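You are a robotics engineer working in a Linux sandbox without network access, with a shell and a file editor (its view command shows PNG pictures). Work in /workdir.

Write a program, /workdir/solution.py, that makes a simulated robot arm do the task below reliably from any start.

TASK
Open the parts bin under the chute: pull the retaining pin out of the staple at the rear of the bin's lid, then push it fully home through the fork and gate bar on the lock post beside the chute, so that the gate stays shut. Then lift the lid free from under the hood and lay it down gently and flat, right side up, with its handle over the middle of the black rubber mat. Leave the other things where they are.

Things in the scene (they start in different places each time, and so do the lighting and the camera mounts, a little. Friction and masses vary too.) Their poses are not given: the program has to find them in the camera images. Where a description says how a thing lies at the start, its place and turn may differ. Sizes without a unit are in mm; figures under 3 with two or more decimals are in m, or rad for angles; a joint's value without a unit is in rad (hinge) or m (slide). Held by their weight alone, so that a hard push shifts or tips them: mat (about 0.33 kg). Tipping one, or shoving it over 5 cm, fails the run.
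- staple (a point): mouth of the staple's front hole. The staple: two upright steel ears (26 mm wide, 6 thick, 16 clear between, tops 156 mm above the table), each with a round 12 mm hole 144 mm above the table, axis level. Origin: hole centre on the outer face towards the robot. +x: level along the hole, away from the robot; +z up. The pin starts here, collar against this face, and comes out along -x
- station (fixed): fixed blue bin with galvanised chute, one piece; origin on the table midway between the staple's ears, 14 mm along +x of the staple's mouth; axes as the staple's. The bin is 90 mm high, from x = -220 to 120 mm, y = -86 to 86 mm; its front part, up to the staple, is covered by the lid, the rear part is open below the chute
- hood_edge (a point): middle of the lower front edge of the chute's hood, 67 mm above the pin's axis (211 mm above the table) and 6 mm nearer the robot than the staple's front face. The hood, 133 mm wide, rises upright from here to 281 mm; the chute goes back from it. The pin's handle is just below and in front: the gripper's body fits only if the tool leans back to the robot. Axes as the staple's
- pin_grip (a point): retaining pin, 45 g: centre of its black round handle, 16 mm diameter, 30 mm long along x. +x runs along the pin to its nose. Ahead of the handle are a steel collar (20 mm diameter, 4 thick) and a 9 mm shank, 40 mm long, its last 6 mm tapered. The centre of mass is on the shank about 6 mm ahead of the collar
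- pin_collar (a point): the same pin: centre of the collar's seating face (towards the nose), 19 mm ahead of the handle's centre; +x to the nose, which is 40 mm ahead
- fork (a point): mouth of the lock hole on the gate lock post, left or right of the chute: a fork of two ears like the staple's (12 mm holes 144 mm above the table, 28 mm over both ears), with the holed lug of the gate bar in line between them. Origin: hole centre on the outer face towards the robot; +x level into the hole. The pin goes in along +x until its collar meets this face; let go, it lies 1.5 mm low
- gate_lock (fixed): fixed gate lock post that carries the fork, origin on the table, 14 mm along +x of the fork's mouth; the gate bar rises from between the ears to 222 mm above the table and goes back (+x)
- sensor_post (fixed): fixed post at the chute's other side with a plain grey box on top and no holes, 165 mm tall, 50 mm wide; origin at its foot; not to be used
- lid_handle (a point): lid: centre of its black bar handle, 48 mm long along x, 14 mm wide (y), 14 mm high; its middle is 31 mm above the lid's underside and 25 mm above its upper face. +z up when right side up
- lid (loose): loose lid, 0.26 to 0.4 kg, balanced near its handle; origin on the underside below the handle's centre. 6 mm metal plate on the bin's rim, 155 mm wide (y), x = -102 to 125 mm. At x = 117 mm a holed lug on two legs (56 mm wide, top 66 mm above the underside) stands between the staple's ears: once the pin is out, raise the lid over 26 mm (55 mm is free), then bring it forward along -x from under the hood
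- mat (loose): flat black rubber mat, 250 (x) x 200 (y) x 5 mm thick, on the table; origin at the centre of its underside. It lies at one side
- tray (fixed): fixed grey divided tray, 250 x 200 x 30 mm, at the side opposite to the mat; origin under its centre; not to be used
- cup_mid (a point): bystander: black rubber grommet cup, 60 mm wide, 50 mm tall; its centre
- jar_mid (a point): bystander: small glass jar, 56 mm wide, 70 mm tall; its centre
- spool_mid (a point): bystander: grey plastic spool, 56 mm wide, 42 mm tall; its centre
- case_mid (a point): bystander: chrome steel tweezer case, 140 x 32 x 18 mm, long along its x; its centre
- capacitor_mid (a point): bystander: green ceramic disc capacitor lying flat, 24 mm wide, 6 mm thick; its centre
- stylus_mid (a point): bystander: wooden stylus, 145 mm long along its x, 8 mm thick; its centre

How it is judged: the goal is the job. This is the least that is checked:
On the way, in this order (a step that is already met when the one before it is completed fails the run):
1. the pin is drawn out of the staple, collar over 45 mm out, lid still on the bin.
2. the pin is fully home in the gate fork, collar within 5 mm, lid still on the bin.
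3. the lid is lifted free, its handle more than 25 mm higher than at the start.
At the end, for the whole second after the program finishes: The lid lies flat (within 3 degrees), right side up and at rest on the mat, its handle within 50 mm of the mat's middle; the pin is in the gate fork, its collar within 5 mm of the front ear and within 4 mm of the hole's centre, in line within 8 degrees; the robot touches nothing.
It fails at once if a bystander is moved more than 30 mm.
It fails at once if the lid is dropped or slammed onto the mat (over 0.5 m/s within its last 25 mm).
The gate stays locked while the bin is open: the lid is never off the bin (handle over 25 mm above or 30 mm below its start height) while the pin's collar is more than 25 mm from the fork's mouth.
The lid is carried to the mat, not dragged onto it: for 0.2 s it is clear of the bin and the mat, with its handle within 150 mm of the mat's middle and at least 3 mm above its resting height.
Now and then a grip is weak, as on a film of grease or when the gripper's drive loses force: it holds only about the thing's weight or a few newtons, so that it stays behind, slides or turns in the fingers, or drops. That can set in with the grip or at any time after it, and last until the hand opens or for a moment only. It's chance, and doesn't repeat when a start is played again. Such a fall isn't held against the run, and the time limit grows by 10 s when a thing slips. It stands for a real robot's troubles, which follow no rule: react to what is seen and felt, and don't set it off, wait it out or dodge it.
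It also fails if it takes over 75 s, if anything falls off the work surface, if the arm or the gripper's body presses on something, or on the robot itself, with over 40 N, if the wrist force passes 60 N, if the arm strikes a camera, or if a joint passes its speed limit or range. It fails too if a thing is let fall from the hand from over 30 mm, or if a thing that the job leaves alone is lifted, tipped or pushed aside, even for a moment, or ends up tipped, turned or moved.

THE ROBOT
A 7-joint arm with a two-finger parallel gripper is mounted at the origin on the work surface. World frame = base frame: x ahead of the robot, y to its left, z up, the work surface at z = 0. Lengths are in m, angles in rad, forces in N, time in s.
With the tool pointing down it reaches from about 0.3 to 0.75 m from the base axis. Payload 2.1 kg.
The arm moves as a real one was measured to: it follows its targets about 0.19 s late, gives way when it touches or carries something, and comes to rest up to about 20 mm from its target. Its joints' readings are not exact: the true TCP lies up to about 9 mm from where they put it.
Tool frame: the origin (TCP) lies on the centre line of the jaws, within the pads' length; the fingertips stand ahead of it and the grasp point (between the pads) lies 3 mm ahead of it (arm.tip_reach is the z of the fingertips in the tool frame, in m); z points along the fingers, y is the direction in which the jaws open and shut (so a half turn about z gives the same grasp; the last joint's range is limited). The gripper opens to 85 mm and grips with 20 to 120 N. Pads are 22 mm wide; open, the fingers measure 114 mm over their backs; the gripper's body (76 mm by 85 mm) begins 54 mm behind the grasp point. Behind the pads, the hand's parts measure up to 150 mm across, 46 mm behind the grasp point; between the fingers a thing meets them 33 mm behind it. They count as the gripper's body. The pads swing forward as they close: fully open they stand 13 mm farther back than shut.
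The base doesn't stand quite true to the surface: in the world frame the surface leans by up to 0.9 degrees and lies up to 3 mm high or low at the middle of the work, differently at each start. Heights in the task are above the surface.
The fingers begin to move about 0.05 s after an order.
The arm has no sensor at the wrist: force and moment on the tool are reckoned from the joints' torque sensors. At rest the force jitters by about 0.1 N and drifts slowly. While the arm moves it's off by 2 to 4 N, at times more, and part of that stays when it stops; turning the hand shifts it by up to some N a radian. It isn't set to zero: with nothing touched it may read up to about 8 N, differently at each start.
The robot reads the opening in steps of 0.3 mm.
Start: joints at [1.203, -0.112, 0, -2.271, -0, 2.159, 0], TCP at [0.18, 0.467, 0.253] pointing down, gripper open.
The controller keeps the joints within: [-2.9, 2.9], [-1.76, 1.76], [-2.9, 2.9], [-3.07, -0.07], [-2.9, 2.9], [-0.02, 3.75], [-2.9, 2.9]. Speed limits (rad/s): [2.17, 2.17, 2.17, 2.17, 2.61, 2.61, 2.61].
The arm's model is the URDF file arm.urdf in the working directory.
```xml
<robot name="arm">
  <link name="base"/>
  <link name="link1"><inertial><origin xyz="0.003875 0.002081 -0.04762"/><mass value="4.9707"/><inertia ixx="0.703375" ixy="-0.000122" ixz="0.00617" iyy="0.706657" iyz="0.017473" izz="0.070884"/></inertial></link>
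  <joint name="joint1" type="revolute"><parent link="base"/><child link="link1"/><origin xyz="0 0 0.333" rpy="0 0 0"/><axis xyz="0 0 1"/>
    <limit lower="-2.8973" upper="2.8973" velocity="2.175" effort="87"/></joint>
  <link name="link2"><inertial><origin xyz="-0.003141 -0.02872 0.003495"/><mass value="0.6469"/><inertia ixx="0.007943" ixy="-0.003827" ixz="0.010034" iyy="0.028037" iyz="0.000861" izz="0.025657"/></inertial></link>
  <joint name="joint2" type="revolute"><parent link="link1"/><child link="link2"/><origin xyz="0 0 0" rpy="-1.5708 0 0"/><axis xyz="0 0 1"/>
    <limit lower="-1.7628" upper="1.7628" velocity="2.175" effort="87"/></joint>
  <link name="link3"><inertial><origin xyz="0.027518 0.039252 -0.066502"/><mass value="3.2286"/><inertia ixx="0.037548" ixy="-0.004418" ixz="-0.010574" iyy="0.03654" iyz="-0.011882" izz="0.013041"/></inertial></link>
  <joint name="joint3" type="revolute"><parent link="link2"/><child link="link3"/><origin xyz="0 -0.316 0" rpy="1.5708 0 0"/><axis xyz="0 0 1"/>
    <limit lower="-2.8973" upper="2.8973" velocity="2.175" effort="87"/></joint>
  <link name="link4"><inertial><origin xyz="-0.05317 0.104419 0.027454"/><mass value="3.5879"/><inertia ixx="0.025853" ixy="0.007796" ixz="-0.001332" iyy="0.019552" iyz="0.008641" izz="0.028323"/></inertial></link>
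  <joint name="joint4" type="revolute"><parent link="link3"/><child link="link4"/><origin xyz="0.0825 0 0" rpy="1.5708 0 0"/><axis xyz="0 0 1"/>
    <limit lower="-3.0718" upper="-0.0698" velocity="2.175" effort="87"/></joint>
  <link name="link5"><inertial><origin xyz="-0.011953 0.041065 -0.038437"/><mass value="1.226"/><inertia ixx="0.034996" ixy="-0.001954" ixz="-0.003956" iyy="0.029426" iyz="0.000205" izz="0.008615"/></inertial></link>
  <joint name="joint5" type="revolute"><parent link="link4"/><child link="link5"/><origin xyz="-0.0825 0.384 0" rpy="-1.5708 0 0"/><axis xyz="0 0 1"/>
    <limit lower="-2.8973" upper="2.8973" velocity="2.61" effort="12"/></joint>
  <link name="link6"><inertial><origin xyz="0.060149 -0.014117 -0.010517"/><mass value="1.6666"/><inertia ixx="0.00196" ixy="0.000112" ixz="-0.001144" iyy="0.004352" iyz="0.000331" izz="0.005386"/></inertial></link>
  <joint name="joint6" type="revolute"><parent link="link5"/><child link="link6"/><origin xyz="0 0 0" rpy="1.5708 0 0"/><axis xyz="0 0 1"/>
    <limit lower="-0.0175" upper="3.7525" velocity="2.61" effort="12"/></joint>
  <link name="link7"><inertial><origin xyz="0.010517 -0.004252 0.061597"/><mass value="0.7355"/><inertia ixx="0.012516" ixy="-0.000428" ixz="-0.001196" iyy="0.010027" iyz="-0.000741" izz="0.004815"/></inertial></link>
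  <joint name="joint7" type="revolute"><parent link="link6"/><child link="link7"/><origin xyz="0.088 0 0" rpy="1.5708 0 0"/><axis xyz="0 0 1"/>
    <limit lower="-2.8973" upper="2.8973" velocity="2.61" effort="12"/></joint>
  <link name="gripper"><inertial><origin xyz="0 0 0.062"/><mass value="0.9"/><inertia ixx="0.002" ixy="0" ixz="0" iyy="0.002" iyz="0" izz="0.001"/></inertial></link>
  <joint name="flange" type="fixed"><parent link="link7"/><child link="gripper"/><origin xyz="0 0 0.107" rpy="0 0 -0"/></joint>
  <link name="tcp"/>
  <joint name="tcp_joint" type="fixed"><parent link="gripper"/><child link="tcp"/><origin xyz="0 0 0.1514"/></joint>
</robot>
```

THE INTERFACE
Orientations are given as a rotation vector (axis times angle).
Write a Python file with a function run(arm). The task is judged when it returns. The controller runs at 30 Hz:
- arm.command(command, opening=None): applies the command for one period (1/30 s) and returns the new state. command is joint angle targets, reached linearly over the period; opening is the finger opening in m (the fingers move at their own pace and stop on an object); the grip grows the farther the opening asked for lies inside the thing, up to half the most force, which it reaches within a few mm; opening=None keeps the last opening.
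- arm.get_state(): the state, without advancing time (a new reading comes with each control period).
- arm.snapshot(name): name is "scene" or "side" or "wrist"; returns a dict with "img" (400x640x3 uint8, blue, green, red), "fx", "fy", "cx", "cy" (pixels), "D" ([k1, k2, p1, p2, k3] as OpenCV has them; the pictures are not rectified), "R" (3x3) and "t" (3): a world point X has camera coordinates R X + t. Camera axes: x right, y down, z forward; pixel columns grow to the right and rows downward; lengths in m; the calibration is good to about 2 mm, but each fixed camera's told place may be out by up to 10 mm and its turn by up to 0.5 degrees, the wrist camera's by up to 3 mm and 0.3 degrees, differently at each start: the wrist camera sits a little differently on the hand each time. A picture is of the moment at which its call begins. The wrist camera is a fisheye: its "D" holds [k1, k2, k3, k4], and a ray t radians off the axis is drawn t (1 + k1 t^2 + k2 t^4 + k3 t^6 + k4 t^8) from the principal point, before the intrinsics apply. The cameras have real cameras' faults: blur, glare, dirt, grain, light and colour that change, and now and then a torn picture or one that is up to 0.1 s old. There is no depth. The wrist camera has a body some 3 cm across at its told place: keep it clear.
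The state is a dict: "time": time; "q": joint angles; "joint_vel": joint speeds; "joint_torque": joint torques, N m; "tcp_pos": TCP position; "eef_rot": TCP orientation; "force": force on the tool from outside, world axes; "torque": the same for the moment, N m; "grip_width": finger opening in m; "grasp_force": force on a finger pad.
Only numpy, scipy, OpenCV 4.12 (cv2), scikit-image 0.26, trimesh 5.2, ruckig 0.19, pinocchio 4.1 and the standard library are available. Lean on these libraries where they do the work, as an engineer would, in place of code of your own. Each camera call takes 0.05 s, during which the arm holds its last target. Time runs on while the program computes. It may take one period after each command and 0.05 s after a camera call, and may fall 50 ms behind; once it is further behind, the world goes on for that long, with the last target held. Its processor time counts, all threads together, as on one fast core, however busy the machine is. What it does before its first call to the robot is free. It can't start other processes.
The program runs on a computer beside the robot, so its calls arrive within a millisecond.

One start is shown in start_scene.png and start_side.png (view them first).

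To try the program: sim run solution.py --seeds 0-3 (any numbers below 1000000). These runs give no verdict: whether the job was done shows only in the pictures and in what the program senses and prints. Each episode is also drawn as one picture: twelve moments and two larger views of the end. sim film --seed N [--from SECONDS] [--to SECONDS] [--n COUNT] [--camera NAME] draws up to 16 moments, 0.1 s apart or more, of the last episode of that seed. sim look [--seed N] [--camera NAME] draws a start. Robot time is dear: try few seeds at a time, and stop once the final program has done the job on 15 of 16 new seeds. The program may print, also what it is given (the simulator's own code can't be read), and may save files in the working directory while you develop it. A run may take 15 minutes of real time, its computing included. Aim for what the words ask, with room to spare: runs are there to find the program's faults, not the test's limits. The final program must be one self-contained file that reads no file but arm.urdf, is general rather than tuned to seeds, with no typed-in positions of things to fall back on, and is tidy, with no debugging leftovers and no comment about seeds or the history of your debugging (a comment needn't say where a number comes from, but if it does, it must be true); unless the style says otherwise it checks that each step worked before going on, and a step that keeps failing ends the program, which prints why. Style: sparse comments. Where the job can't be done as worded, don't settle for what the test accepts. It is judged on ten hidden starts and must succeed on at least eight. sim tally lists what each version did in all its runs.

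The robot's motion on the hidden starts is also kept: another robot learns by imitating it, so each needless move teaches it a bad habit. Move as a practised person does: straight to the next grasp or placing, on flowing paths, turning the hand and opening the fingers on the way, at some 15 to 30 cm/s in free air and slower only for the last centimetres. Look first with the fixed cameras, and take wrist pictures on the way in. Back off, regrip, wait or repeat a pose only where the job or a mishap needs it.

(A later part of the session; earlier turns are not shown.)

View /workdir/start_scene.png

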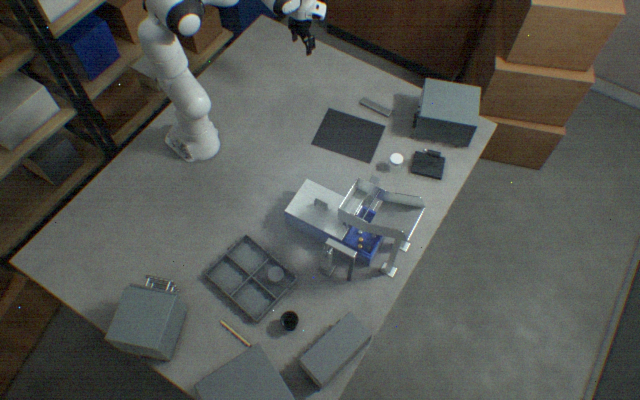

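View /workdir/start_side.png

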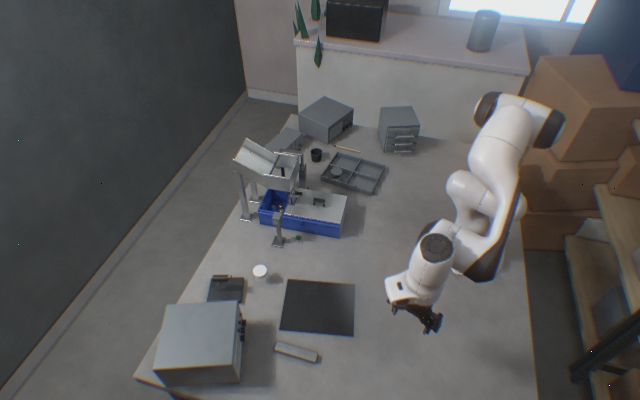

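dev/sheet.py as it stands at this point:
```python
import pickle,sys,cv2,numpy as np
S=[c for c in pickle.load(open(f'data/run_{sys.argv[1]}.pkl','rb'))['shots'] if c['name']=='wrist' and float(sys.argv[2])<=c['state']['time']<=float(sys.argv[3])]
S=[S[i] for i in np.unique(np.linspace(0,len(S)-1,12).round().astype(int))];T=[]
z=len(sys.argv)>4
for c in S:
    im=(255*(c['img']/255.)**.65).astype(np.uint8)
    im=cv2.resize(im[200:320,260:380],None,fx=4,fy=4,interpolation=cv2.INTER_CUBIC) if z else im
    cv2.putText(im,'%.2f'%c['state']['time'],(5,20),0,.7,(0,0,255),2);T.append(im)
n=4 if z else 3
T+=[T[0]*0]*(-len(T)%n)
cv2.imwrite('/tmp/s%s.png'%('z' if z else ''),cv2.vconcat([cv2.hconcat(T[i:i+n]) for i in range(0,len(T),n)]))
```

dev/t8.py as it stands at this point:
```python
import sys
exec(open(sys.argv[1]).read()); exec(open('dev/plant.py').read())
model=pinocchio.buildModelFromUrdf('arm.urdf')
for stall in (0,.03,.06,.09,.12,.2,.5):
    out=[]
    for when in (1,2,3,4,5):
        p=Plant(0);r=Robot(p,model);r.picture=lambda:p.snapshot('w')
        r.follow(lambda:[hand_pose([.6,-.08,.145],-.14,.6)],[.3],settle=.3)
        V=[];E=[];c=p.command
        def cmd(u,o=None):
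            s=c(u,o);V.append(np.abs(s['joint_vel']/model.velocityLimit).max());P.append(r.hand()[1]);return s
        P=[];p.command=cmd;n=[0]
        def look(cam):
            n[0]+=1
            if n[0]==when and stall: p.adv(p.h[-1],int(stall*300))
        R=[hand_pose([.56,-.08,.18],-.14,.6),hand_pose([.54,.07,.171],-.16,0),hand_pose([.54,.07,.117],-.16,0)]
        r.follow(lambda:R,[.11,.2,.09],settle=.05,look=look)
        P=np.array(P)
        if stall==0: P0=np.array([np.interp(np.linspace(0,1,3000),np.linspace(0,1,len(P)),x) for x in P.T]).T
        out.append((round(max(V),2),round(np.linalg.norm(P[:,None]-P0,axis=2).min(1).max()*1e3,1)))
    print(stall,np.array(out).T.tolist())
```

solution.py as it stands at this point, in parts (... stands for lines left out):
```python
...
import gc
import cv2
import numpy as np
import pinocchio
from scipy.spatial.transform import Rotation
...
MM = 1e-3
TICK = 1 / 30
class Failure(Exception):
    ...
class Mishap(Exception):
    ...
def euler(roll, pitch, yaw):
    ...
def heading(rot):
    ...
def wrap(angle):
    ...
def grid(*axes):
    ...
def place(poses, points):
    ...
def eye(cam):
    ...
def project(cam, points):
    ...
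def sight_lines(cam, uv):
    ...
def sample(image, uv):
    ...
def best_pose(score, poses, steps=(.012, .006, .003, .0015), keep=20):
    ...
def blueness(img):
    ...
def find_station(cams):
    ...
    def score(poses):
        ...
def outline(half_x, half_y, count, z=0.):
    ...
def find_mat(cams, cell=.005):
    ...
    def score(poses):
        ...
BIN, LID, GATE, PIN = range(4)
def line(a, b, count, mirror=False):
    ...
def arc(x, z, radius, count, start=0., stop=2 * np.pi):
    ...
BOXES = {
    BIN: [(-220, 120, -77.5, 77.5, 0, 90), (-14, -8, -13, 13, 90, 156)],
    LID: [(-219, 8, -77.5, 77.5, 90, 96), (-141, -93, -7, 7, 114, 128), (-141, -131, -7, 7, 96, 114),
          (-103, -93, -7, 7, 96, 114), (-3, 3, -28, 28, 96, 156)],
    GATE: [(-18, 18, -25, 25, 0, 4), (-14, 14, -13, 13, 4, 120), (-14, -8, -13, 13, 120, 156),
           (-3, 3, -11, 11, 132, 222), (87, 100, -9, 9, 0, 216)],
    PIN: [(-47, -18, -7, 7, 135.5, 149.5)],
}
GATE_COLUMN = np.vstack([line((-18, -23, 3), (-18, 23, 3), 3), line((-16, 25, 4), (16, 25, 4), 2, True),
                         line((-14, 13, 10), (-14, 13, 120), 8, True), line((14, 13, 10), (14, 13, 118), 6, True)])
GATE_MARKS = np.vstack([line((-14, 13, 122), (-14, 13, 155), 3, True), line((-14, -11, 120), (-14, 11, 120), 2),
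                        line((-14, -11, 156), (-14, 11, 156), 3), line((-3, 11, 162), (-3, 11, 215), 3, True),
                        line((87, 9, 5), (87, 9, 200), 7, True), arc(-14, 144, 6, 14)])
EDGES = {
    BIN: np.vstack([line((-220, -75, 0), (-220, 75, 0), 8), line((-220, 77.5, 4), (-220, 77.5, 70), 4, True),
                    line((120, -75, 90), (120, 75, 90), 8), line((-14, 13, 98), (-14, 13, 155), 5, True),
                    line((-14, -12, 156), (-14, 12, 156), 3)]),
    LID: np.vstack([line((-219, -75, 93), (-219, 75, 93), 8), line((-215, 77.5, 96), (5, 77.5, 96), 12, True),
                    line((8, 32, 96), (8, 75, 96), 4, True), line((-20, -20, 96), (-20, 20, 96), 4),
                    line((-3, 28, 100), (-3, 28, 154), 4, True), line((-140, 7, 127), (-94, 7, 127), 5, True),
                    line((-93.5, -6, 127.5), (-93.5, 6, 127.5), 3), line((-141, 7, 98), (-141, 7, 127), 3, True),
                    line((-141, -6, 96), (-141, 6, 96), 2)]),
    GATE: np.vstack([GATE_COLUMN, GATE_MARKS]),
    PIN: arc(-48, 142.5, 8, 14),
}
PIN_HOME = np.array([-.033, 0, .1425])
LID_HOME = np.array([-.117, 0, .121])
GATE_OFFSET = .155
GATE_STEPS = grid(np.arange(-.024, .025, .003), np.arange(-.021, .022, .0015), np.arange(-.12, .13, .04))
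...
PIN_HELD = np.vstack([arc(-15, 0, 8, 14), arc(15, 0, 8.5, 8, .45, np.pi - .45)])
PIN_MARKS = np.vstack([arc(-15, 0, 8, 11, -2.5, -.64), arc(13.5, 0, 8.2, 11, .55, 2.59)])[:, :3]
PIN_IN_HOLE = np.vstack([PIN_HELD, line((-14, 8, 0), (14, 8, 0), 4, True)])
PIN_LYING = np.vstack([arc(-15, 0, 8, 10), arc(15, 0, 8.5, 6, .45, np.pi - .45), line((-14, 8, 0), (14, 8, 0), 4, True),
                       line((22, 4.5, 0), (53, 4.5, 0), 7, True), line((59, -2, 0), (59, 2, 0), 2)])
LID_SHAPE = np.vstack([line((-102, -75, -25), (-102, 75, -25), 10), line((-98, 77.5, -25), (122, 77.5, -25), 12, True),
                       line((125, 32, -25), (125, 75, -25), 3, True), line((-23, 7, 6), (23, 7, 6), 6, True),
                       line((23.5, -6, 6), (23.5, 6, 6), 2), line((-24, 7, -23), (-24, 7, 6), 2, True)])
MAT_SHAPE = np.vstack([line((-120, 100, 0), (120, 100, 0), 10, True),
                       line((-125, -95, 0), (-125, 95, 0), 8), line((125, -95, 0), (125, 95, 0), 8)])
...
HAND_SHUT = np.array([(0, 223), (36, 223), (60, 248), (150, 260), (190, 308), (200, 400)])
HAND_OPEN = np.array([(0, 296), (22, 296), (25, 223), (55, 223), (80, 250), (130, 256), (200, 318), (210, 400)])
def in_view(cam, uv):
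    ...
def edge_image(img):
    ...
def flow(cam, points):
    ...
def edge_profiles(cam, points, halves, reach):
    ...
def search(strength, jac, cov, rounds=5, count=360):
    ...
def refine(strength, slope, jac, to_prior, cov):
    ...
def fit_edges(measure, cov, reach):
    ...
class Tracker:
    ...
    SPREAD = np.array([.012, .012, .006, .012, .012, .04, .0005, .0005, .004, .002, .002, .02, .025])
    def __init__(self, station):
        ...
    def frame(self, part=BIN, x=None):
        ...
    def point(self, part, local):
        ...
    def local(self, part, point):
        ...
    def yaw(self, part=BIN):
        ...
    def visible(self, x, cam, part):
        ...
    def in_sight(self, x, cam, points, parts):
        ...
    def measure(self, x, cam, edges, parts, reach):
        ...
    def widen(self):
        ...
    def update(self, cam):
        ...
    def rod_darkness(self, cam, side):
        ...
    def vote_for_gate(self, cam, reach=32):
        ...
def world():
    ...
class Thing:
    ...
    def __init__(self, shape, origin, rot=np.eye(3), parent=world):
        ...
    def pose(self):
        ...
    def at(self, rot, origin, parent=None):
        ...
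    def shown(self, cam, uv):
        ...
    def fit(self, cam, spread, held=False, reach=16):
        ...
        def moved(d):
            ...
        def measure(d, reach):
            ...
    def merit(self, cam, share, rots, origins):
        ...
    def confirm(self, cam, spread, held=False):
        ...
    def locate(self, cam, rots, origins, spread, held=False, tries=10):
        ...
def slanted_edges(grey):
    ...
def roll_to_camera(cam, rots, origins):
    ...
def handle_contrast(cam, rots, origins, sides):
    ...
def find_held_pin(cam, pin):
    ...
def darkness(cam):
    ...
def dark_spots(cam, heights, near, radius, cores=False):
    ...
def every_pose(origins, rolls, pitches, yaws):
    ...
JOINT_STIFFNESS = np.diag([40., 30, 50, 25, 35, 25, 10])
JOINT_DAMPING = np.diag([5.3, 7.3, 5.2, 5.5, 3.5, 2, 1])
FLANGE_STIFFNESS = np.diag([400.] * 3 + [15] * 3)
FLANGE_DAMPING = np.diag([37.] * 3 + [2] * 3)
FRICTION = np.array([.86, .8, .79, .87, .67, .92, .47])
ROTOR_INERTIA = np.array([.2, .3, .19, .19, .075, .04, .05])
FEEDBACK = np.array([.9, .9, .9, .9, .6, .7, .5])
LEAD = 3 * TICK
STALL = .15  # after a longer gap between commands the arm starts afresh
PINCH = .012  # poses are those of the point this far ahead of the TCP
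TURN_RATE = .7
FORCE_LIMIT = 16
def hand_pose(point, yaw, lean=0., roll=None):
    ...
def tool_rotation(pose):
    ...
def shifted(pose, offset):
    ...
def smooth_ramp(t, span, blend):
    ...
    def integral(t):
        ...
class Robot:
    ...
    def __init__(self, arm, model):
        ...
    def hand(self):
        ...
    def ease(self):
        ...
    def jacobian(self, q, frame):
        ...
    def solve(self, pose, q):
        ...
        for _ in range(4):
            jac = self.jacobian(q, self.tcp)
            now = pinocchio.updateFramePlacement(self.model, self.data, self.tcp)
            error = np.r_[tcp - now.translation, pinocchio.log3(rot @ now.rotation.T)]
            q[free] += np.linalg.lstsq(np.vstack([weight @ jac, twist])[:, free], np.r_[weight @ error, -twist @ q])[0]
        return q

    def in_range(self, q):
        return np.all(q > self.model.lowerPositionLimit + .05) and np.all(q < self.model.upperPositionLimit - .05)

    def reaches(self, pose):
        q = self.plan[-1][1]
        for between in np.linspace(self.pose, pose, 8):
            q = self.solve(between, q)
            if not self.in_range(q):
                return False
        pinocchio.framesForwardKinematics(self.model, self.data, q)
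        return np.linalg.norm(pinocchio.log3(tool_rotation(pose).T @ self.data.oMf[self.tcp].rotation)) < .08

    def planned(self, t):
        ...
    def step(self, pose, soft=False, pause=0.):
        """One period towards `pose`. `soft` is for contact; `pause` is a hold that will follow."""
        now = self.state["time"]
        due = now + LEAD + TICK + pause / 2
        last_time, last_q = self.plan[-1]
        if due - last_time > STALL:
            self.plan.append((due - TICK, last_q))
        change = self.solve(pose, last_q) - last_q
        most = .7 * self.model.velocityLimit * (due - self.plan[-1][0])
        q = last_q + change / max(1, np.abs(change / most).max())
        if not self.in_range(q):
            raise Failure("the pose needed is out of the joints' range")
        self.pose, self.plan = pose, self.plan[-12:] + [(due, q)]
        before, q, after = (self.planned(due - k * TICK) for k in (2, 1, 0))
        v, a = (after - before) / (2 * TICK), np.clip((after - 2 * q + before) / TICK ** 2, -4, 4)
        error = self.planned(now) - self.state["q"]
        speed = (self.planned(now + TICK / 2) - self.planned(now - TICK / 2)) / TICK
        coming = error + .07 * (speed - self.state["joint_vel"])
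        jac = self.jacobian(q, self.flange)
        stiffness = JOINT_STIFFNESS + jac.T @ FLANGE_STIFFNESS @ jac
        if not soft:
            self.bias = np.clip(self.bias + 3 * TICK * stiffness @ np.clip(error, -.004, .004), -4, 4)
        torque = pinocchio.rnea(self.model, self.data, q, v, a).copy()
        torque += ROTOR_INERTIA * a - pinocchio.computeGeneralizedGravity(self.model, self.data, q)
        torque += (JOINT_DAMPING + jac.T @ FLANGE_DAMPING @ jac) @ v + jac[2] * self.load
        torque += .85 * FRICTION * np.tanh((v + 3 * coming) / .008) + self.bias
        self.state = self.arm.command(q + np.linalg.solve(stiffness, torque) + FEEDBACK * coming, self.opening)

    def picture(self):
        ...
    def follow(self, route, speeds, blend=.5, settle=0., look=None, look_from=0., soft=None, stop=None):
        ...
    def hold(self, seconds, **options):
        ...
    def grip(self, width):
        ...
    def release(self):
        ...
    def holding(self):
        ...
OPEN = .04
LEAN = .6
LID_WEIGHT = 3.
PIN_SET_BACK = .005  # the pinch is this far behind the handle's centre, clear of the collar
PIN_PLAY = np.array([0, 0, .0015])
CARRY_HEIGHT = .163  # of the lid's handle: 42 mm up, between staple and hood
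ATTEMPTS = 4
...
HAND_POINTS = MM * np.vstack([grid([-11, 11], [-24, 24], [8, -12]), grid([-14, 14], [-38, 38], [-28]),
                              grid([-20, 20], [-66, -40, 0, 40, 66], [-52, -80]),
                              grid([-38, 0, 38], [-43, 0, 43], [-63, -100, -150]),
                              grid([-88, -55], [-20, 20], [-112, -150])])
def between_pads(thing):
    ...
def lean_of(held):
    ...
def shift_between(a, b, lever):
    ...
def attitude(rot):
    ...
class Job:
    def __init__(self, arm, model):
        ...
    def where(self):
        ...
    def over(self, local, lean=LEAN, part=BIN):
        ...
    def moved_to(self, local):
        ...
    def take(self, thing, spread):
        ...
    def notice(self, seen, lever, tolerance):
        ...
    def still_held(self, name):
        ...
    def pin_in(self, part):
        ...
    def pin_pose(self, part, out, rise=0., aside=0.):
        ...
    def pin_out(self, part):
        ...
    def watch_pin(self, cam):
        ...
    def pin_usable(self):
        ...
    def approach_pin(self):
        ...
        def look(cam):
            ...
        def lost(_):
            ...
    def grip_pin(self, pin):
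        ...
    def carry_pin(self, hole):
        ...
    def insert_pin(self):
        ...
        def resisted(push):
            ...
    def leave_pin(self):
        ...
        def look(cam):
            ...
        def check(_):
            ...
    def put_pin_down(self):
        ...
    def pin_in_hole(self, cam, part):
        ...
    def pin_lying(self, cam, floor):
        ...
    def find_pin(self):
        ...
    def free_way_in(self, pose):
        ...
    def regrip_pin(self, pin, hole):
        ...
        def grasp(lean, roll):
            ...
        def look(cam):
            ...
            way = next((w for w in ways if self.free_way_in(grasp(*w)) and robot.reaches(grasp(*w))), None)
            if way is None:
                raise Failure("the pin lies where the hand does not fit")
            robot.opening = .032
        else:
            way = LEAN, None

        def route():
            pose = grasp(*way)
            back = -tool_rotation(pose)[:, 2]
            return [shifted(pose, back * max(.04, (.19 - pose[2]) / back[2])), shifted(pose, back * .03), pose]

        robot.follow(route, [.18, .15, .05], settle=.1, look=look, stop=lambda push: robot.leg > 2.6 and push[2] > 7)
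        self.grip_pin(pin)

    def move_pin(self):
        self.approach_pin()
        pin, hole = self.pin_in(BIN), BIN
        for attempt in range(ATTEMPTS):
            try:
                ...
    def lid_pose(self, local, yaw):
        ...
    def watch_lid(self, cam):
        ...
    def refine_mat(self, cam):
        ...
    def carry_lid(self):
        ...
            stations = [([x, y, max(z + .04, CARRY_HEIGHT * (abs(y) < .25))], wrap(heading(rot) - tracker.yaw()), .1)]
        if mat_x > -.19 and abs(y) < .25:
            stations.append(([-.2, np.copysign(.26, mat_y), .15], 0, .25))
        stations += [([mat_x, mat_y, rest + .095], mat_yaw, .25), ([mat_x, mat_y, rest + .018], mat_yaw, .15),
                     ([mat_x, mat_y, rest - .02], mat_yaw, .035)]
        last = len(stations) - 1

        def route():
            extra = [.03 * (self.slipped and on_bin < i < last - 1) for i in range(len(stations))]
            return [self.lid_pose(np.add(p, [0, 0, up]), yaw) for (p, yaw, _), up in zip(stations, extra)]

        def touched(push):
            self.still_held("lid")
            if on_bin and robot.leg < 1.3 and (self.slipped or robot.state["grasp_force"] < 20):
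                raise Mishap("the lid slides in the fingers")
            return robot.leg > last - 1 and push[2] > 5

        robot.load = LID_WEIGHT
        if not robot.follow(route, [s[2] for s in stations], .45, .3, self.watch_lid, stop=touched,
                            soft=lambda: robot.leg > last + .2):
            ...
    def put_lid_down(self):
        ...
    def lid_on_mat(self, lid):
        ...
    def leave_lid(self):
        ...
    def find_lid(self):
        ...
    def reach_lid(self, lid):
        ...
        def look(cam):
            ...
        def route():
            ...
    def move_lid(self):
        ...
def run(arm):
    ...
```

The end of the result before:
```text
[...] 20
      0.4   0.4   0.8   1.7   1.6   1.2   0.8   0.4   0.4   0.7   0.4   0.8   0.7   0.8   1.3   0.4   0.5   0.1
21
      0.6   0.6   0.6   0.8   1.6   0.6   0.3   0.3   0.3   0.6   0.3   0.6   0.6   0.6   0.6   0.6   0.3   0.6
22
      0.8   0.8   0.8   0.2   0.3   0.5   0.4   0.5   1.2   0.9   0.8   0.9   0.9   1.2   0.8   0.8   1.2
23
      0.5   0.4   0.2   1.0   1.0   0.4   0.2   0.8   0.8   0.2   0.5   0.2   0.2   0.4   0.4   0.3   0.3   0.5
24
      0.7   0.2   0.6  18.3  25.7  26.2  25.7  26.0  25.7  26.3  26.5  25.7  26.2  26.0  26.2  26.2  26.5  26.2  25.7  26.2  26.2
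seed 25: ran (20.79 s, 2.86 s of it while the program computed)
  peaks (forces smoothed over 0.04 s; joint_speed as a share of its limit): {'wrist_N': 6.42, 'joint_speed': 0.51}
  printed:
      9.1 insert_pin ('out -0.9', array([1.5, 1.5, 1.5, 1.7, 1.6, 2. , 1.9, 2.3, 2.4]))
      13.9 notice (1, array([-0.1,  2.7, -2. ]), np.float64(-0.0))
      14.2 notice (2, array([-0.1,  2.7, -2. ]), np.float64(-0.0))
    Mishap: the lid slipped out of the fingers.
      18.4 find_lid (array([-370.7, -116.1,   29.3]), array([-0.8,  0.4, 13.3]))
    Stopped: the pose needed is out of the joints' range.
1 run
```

```bash
cd /workdir && sim film --seed 25 --from 13 --to 20.5 --n 12 --camera side; python dev/sheet.py 25 13 21; python - <<'P'
import pickle,numpy as np
np.set_printoptions(precision=2,suppress=True,linewidth=200)
L=pickle.load(open('/workdir/data/run_25.pkl','rb'))['log']
for x in L[-1:-60:-8]: print(round(x['time'],1),x['q'],x['pose'])
print([(round(x['time'],2),round(x['grip_width']*1e3,1),round(x['grasp_force'],1)) for x in L if 0<x['grasp_force']<50])
P
sim tally | tail -3
```

View /tmp/s.png

```text
picture: /workdir/pics/part_3_25.png
19.4 [-0.43 -0.51 -0.   -2.97  0.08  2.61 -0.58] [ 0.31 -0.13  0.13  0.12  0.11  0.03]
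19.1 [-0.45 -0.5  -0.   -2.89  0.14  2.62 -0.56] [ 0.34 -0.16  0.17  0.02  0.2   0.06]
18.8 [-0.47 -0.48 -0.   -2.8   0.21  2.63 -0.54] [ 0.38 -0.18  0.21 -0.07  0.28  0.1 ]
18.4 [-0.47 -0.47 -0.   -2.78  0.22  2.63 -0.53] [ 0.4  -0.19  0.23 -0.12  0.32  0.11]
16.1 [-0.47 -0.47 -0.   -2.78  0.22  2.63 -0.53] [ 0.4  -0.19  0.23 -0.12  0.32  0.11]
15.9 [-0.49 -0.43 -0.   -2.74  0.18  2.59 -0.51] [ 0.4  -0.19  0.23 -0.12  0.31  0.11]
15.6 [-0.52 -0.26 -0.   -2.59  0.06  2.45 -0.45] [ 0.4  -0.21  0.21 -0.12  0.19  0.06]
15.3 [-0.55 -0.1  -0.   -2.49  0.    2.39 -0.43] [ 0.39 -0.24  0.18 -0.12  0.03  0.01]
[(5.12, 19.1, 0.0), (5.15, 14.6, 36.7), (6.42, 14.9, 22.2), (6.45, 15.9, 4.9), (6.48, 15.9, 1.4), (6.52, 15.9, 1.3), (6.55, 15.9, 1.3), (6.63, 15.9, 1.3), (6.67, 15.9, 1.3), (6.7, 15.9, 1.3), (6.73, 15.9, 1.3), (6.77, 15.9, 1.3), (6.8, 15.9, 1.3), (6.88, 15.9, 1.3), (6.92, 14.9, 28.0), (9.2, 15.3, 19.2), (12.05, 14.3, 1.4), (13.82, 13.7, 19.7), (13.85, 14.0, 0.2), (13.88, 14.0, 0.0)]
version 18, dev/try.py: 1 runs, on seeds 24; peak wrist force 14 N, highest fall 4 mm, largest shift of a thing to be left alone 0 mm
version 19, dev/try.py: 1 runs, on seeds 25; peak wrist force 6 N, highest fall 24 mm, largest shift of a thing to be left alone 0 mm
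The program as it stands hasn't run.
```

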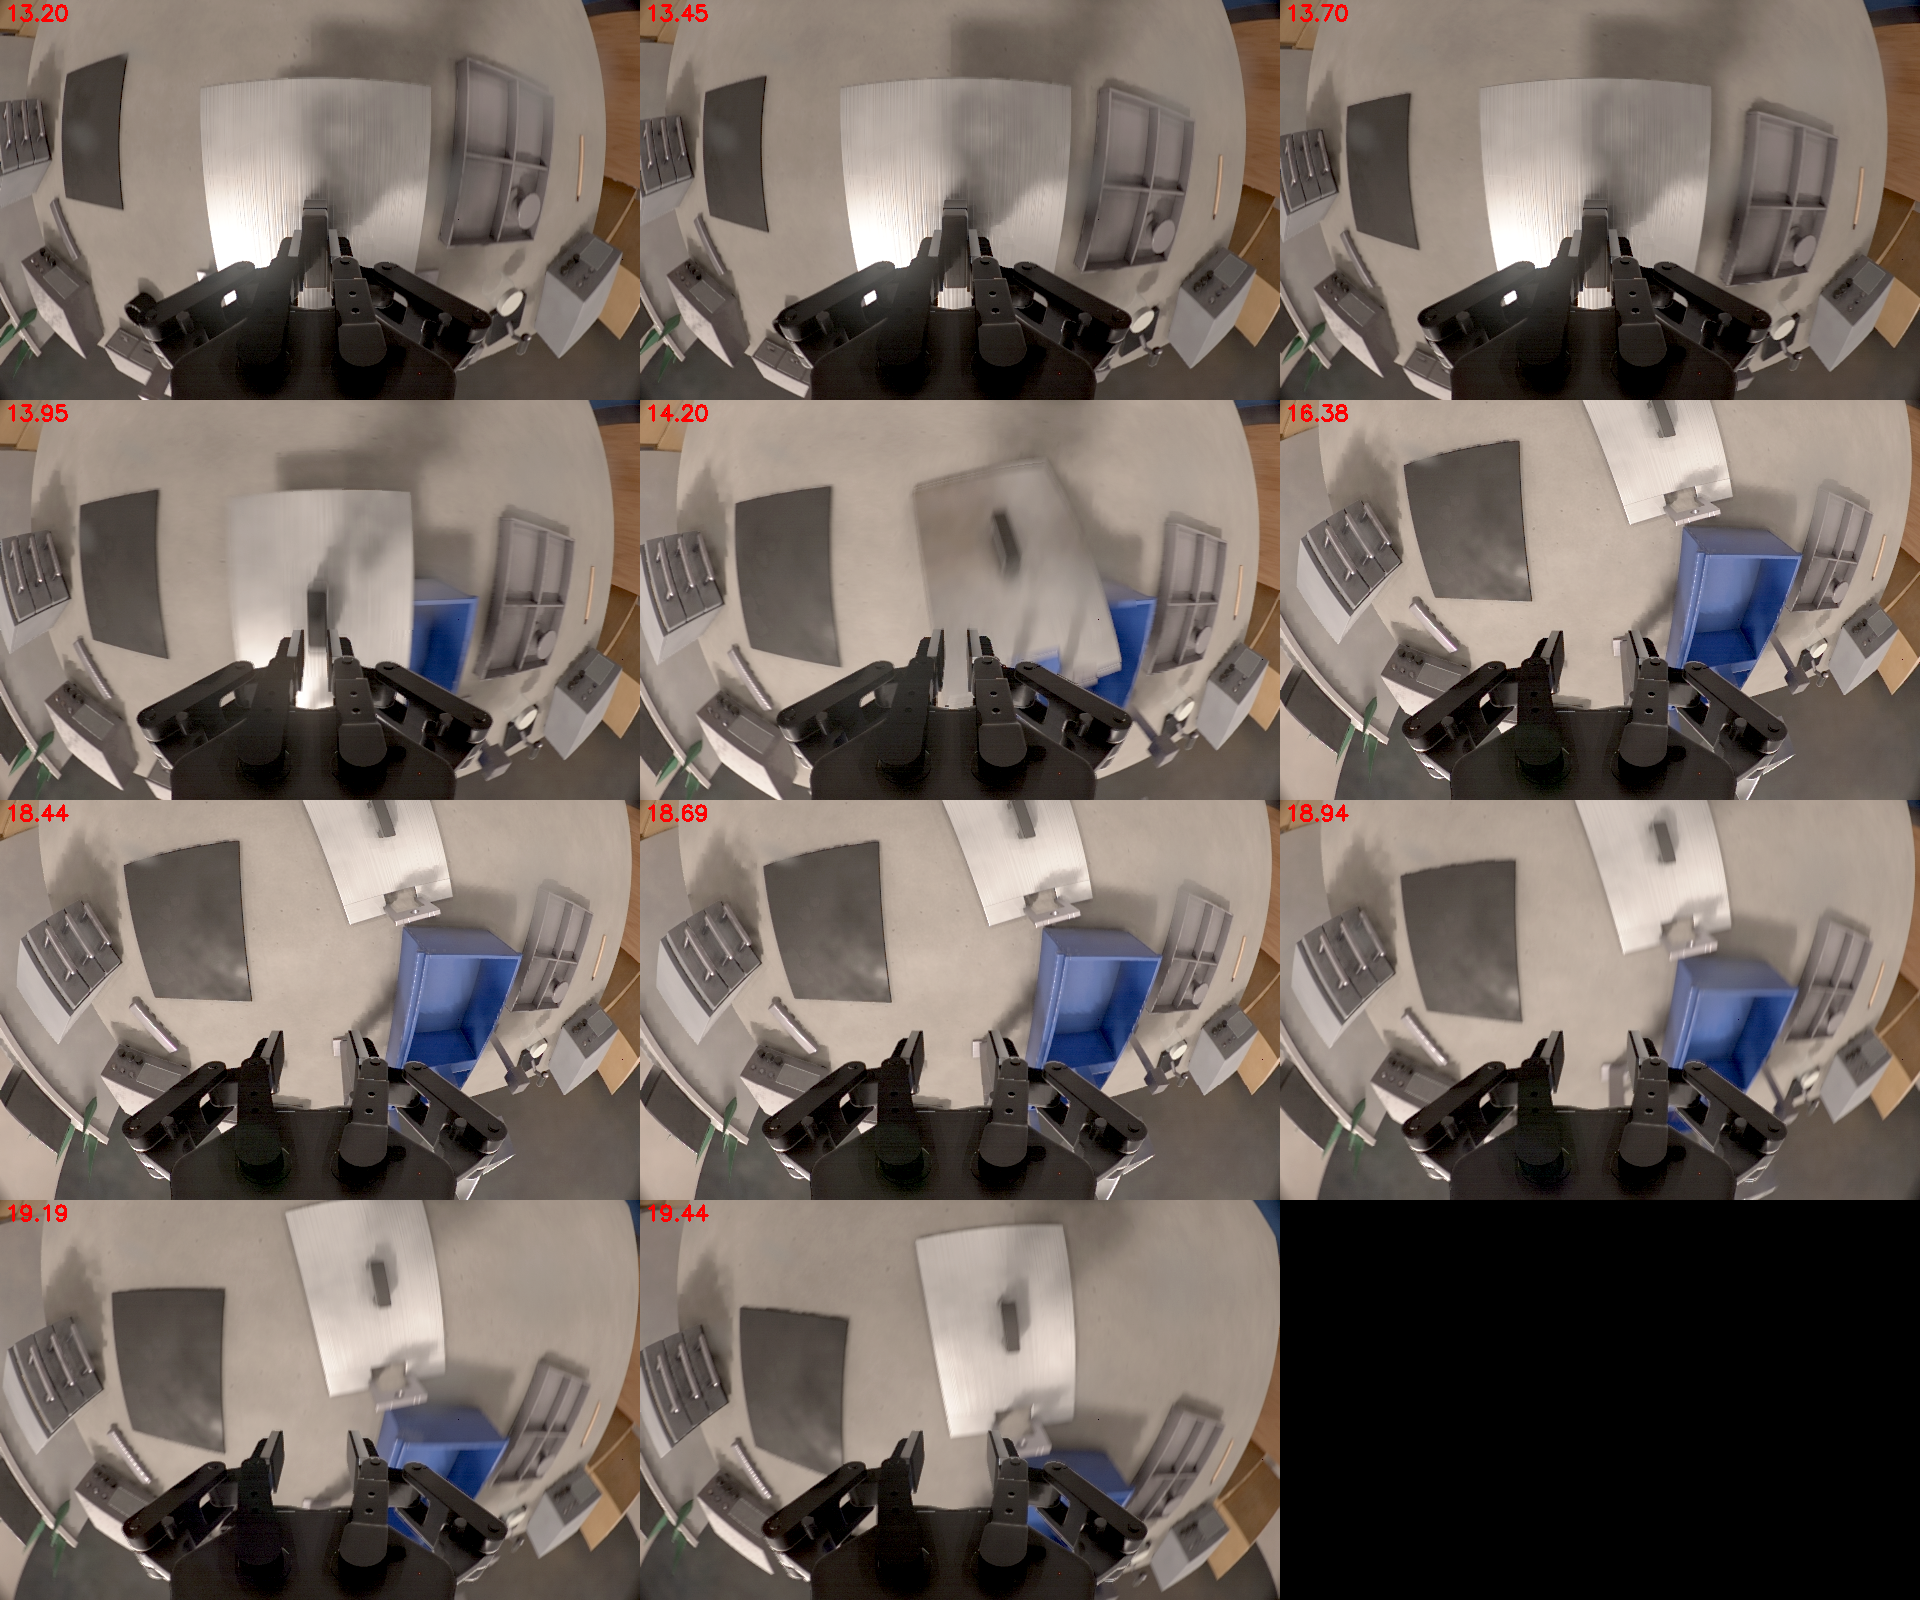

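```bash
cd /workdir && python - <<'P'
def sub(f,a,b):
    s=open(f).read(); assert s.count(a)==1,(f,a); open(f,'w').write(s.replace(a,b))
f='dev/e_job.py'
sub(f,'''        def route():
            rot, centre = lid.pose()
            roll, pitch, yaw = attitude(rot)
            pose = hand_pose(centre - .004 * rot[:, 2], yaw, np.clip(-pitch, -.4, .4), np.clip(roll, -.6, .6))
            return [shifted(pose, rot[:, 2] * .05), pose]

        robot.follow(route, [.18, .07], settle=.1, look=look, stop=lambda push: robot.leg > 1.7 and push[2] > 7)
''','''        def route(slant):
            rot, centre = lid.pose()
            roll, pitch, yaw = attitude(rot)
            pose = hand_pose(centre - .004 * rot[:, 2], yaw, np.clip(-pitch, -.4, .4) + slant, np.clip(roll, -.6, .6))
            return [shifted(pose, rot[:, 2] * .05), pose]

        slant = next((s for s in (0, -.1, -.2, -.3) if all(map(robot.reaches, route(s)))), None)
        if slant is None:
            raise Failure("the lid lies out of reach")
        robot.follow(lambda: route(slant), [.18, .07], settle=.1, look=look,
                     stop=lambda push: robot.leg > 1.7 and push[2] > 7)
''')
f='dev/d_arm.py'
sub(f,'''    def in_range(self, q):
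        return np.all(q > self.model.lowerPositionLimit + .05) and np.all(q < self.model.upperPositionLimit - .05)
''','''    def in_range(self, q, margin=.03):
        return min((q - self.model.lowerPositionLimit).min(), (self.model.upperPositionLimit - q).min()) > margin
''')
sub(f,'''            if not self.in_range(q):
                return False''','''            if not self.in_range(q, .06):
                return False''')
P
cat dev/[a-e]_*.py > solution.py; python - <<'P'
exec(open('solution.py').read()); exec(open('dev/plant.py').read())
np.set_printoptions(precision=2,suppress=True,linewidth=200)
model=pinocchio.buildModelFromUrdf('arm.urdf');r=Robot(Plant(0),model)
for lean in (0,-.1,-.2,-.3):
  for z in (.03,.08,.163):
    o=[]
    for rad in (.24,.27,.3,.33):
        q=r.plan[-1][1]
        for p in np.linspace(r.pose,hand_pose([rad,0,z],0,lean,0),12): q=r.solve(p,q)
        o.append(q[3])
    print(lean,z,np.array(o))
for lean in (.6,.8,.9,1.):
  o=[]
  for x in (.5,.55,.6,.65):
    q=r.plan[-1][1]
    for p in np.linspace(r.pose,hand_pose([x,.15,.144],0,lean),12): q=r.solve(p,q)
    o.append(q[[3,5]])
  print(lean,np.array(o).ravel())
P
```

```text
0 0.03 [-3.21 -3.12 -3.03 -2.94]
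0 0.08 [-3.22 -3.13 -3.04 -2.94]
0 0.163 [-3.13 -3.05 -2.97 -2.89]
-0.1 0.03 [-3.13 -3.04 -2.95 -2.86]
-0.1 0.08 [-3.13 -3.04 -2.95 -2.86]
-0.1 0.163 [-3.05 -2.97 -2.88 -2.8 ]
-0.2 0.03 [-3.05 -2.96 -2.87 -2.77]
-0.2 0.08 [-3.05 -2.95 -2.86 -2.77]
-0.2 0.163 [-2.97 -2.88 -2.8  -2.71]
-0.3 0.03 [-2.96 -2.87 -2.78 -2.68]
-0.3 0.08 [-2.96 -2.87 -2.77 -2.68]
-0.3 0.163 [-2.88 -2.8  -2.71 -2.62]
0.6 [-2.79  3.44 -2.64  3.38 -2.48  3.32 -2.31  3.24]
0.8 [-2.85  3.88 -2.71  3.79 -2.55  3.7  -2.39  3.61]
0.9 [-2.86  4.1  -2.72  3.99 -2.57  3.89 -2.41  3.8 ]
1.0 [-2.83  4.33 -2.7   4.2  -2.56  4.09 -2.41  3.98]
```

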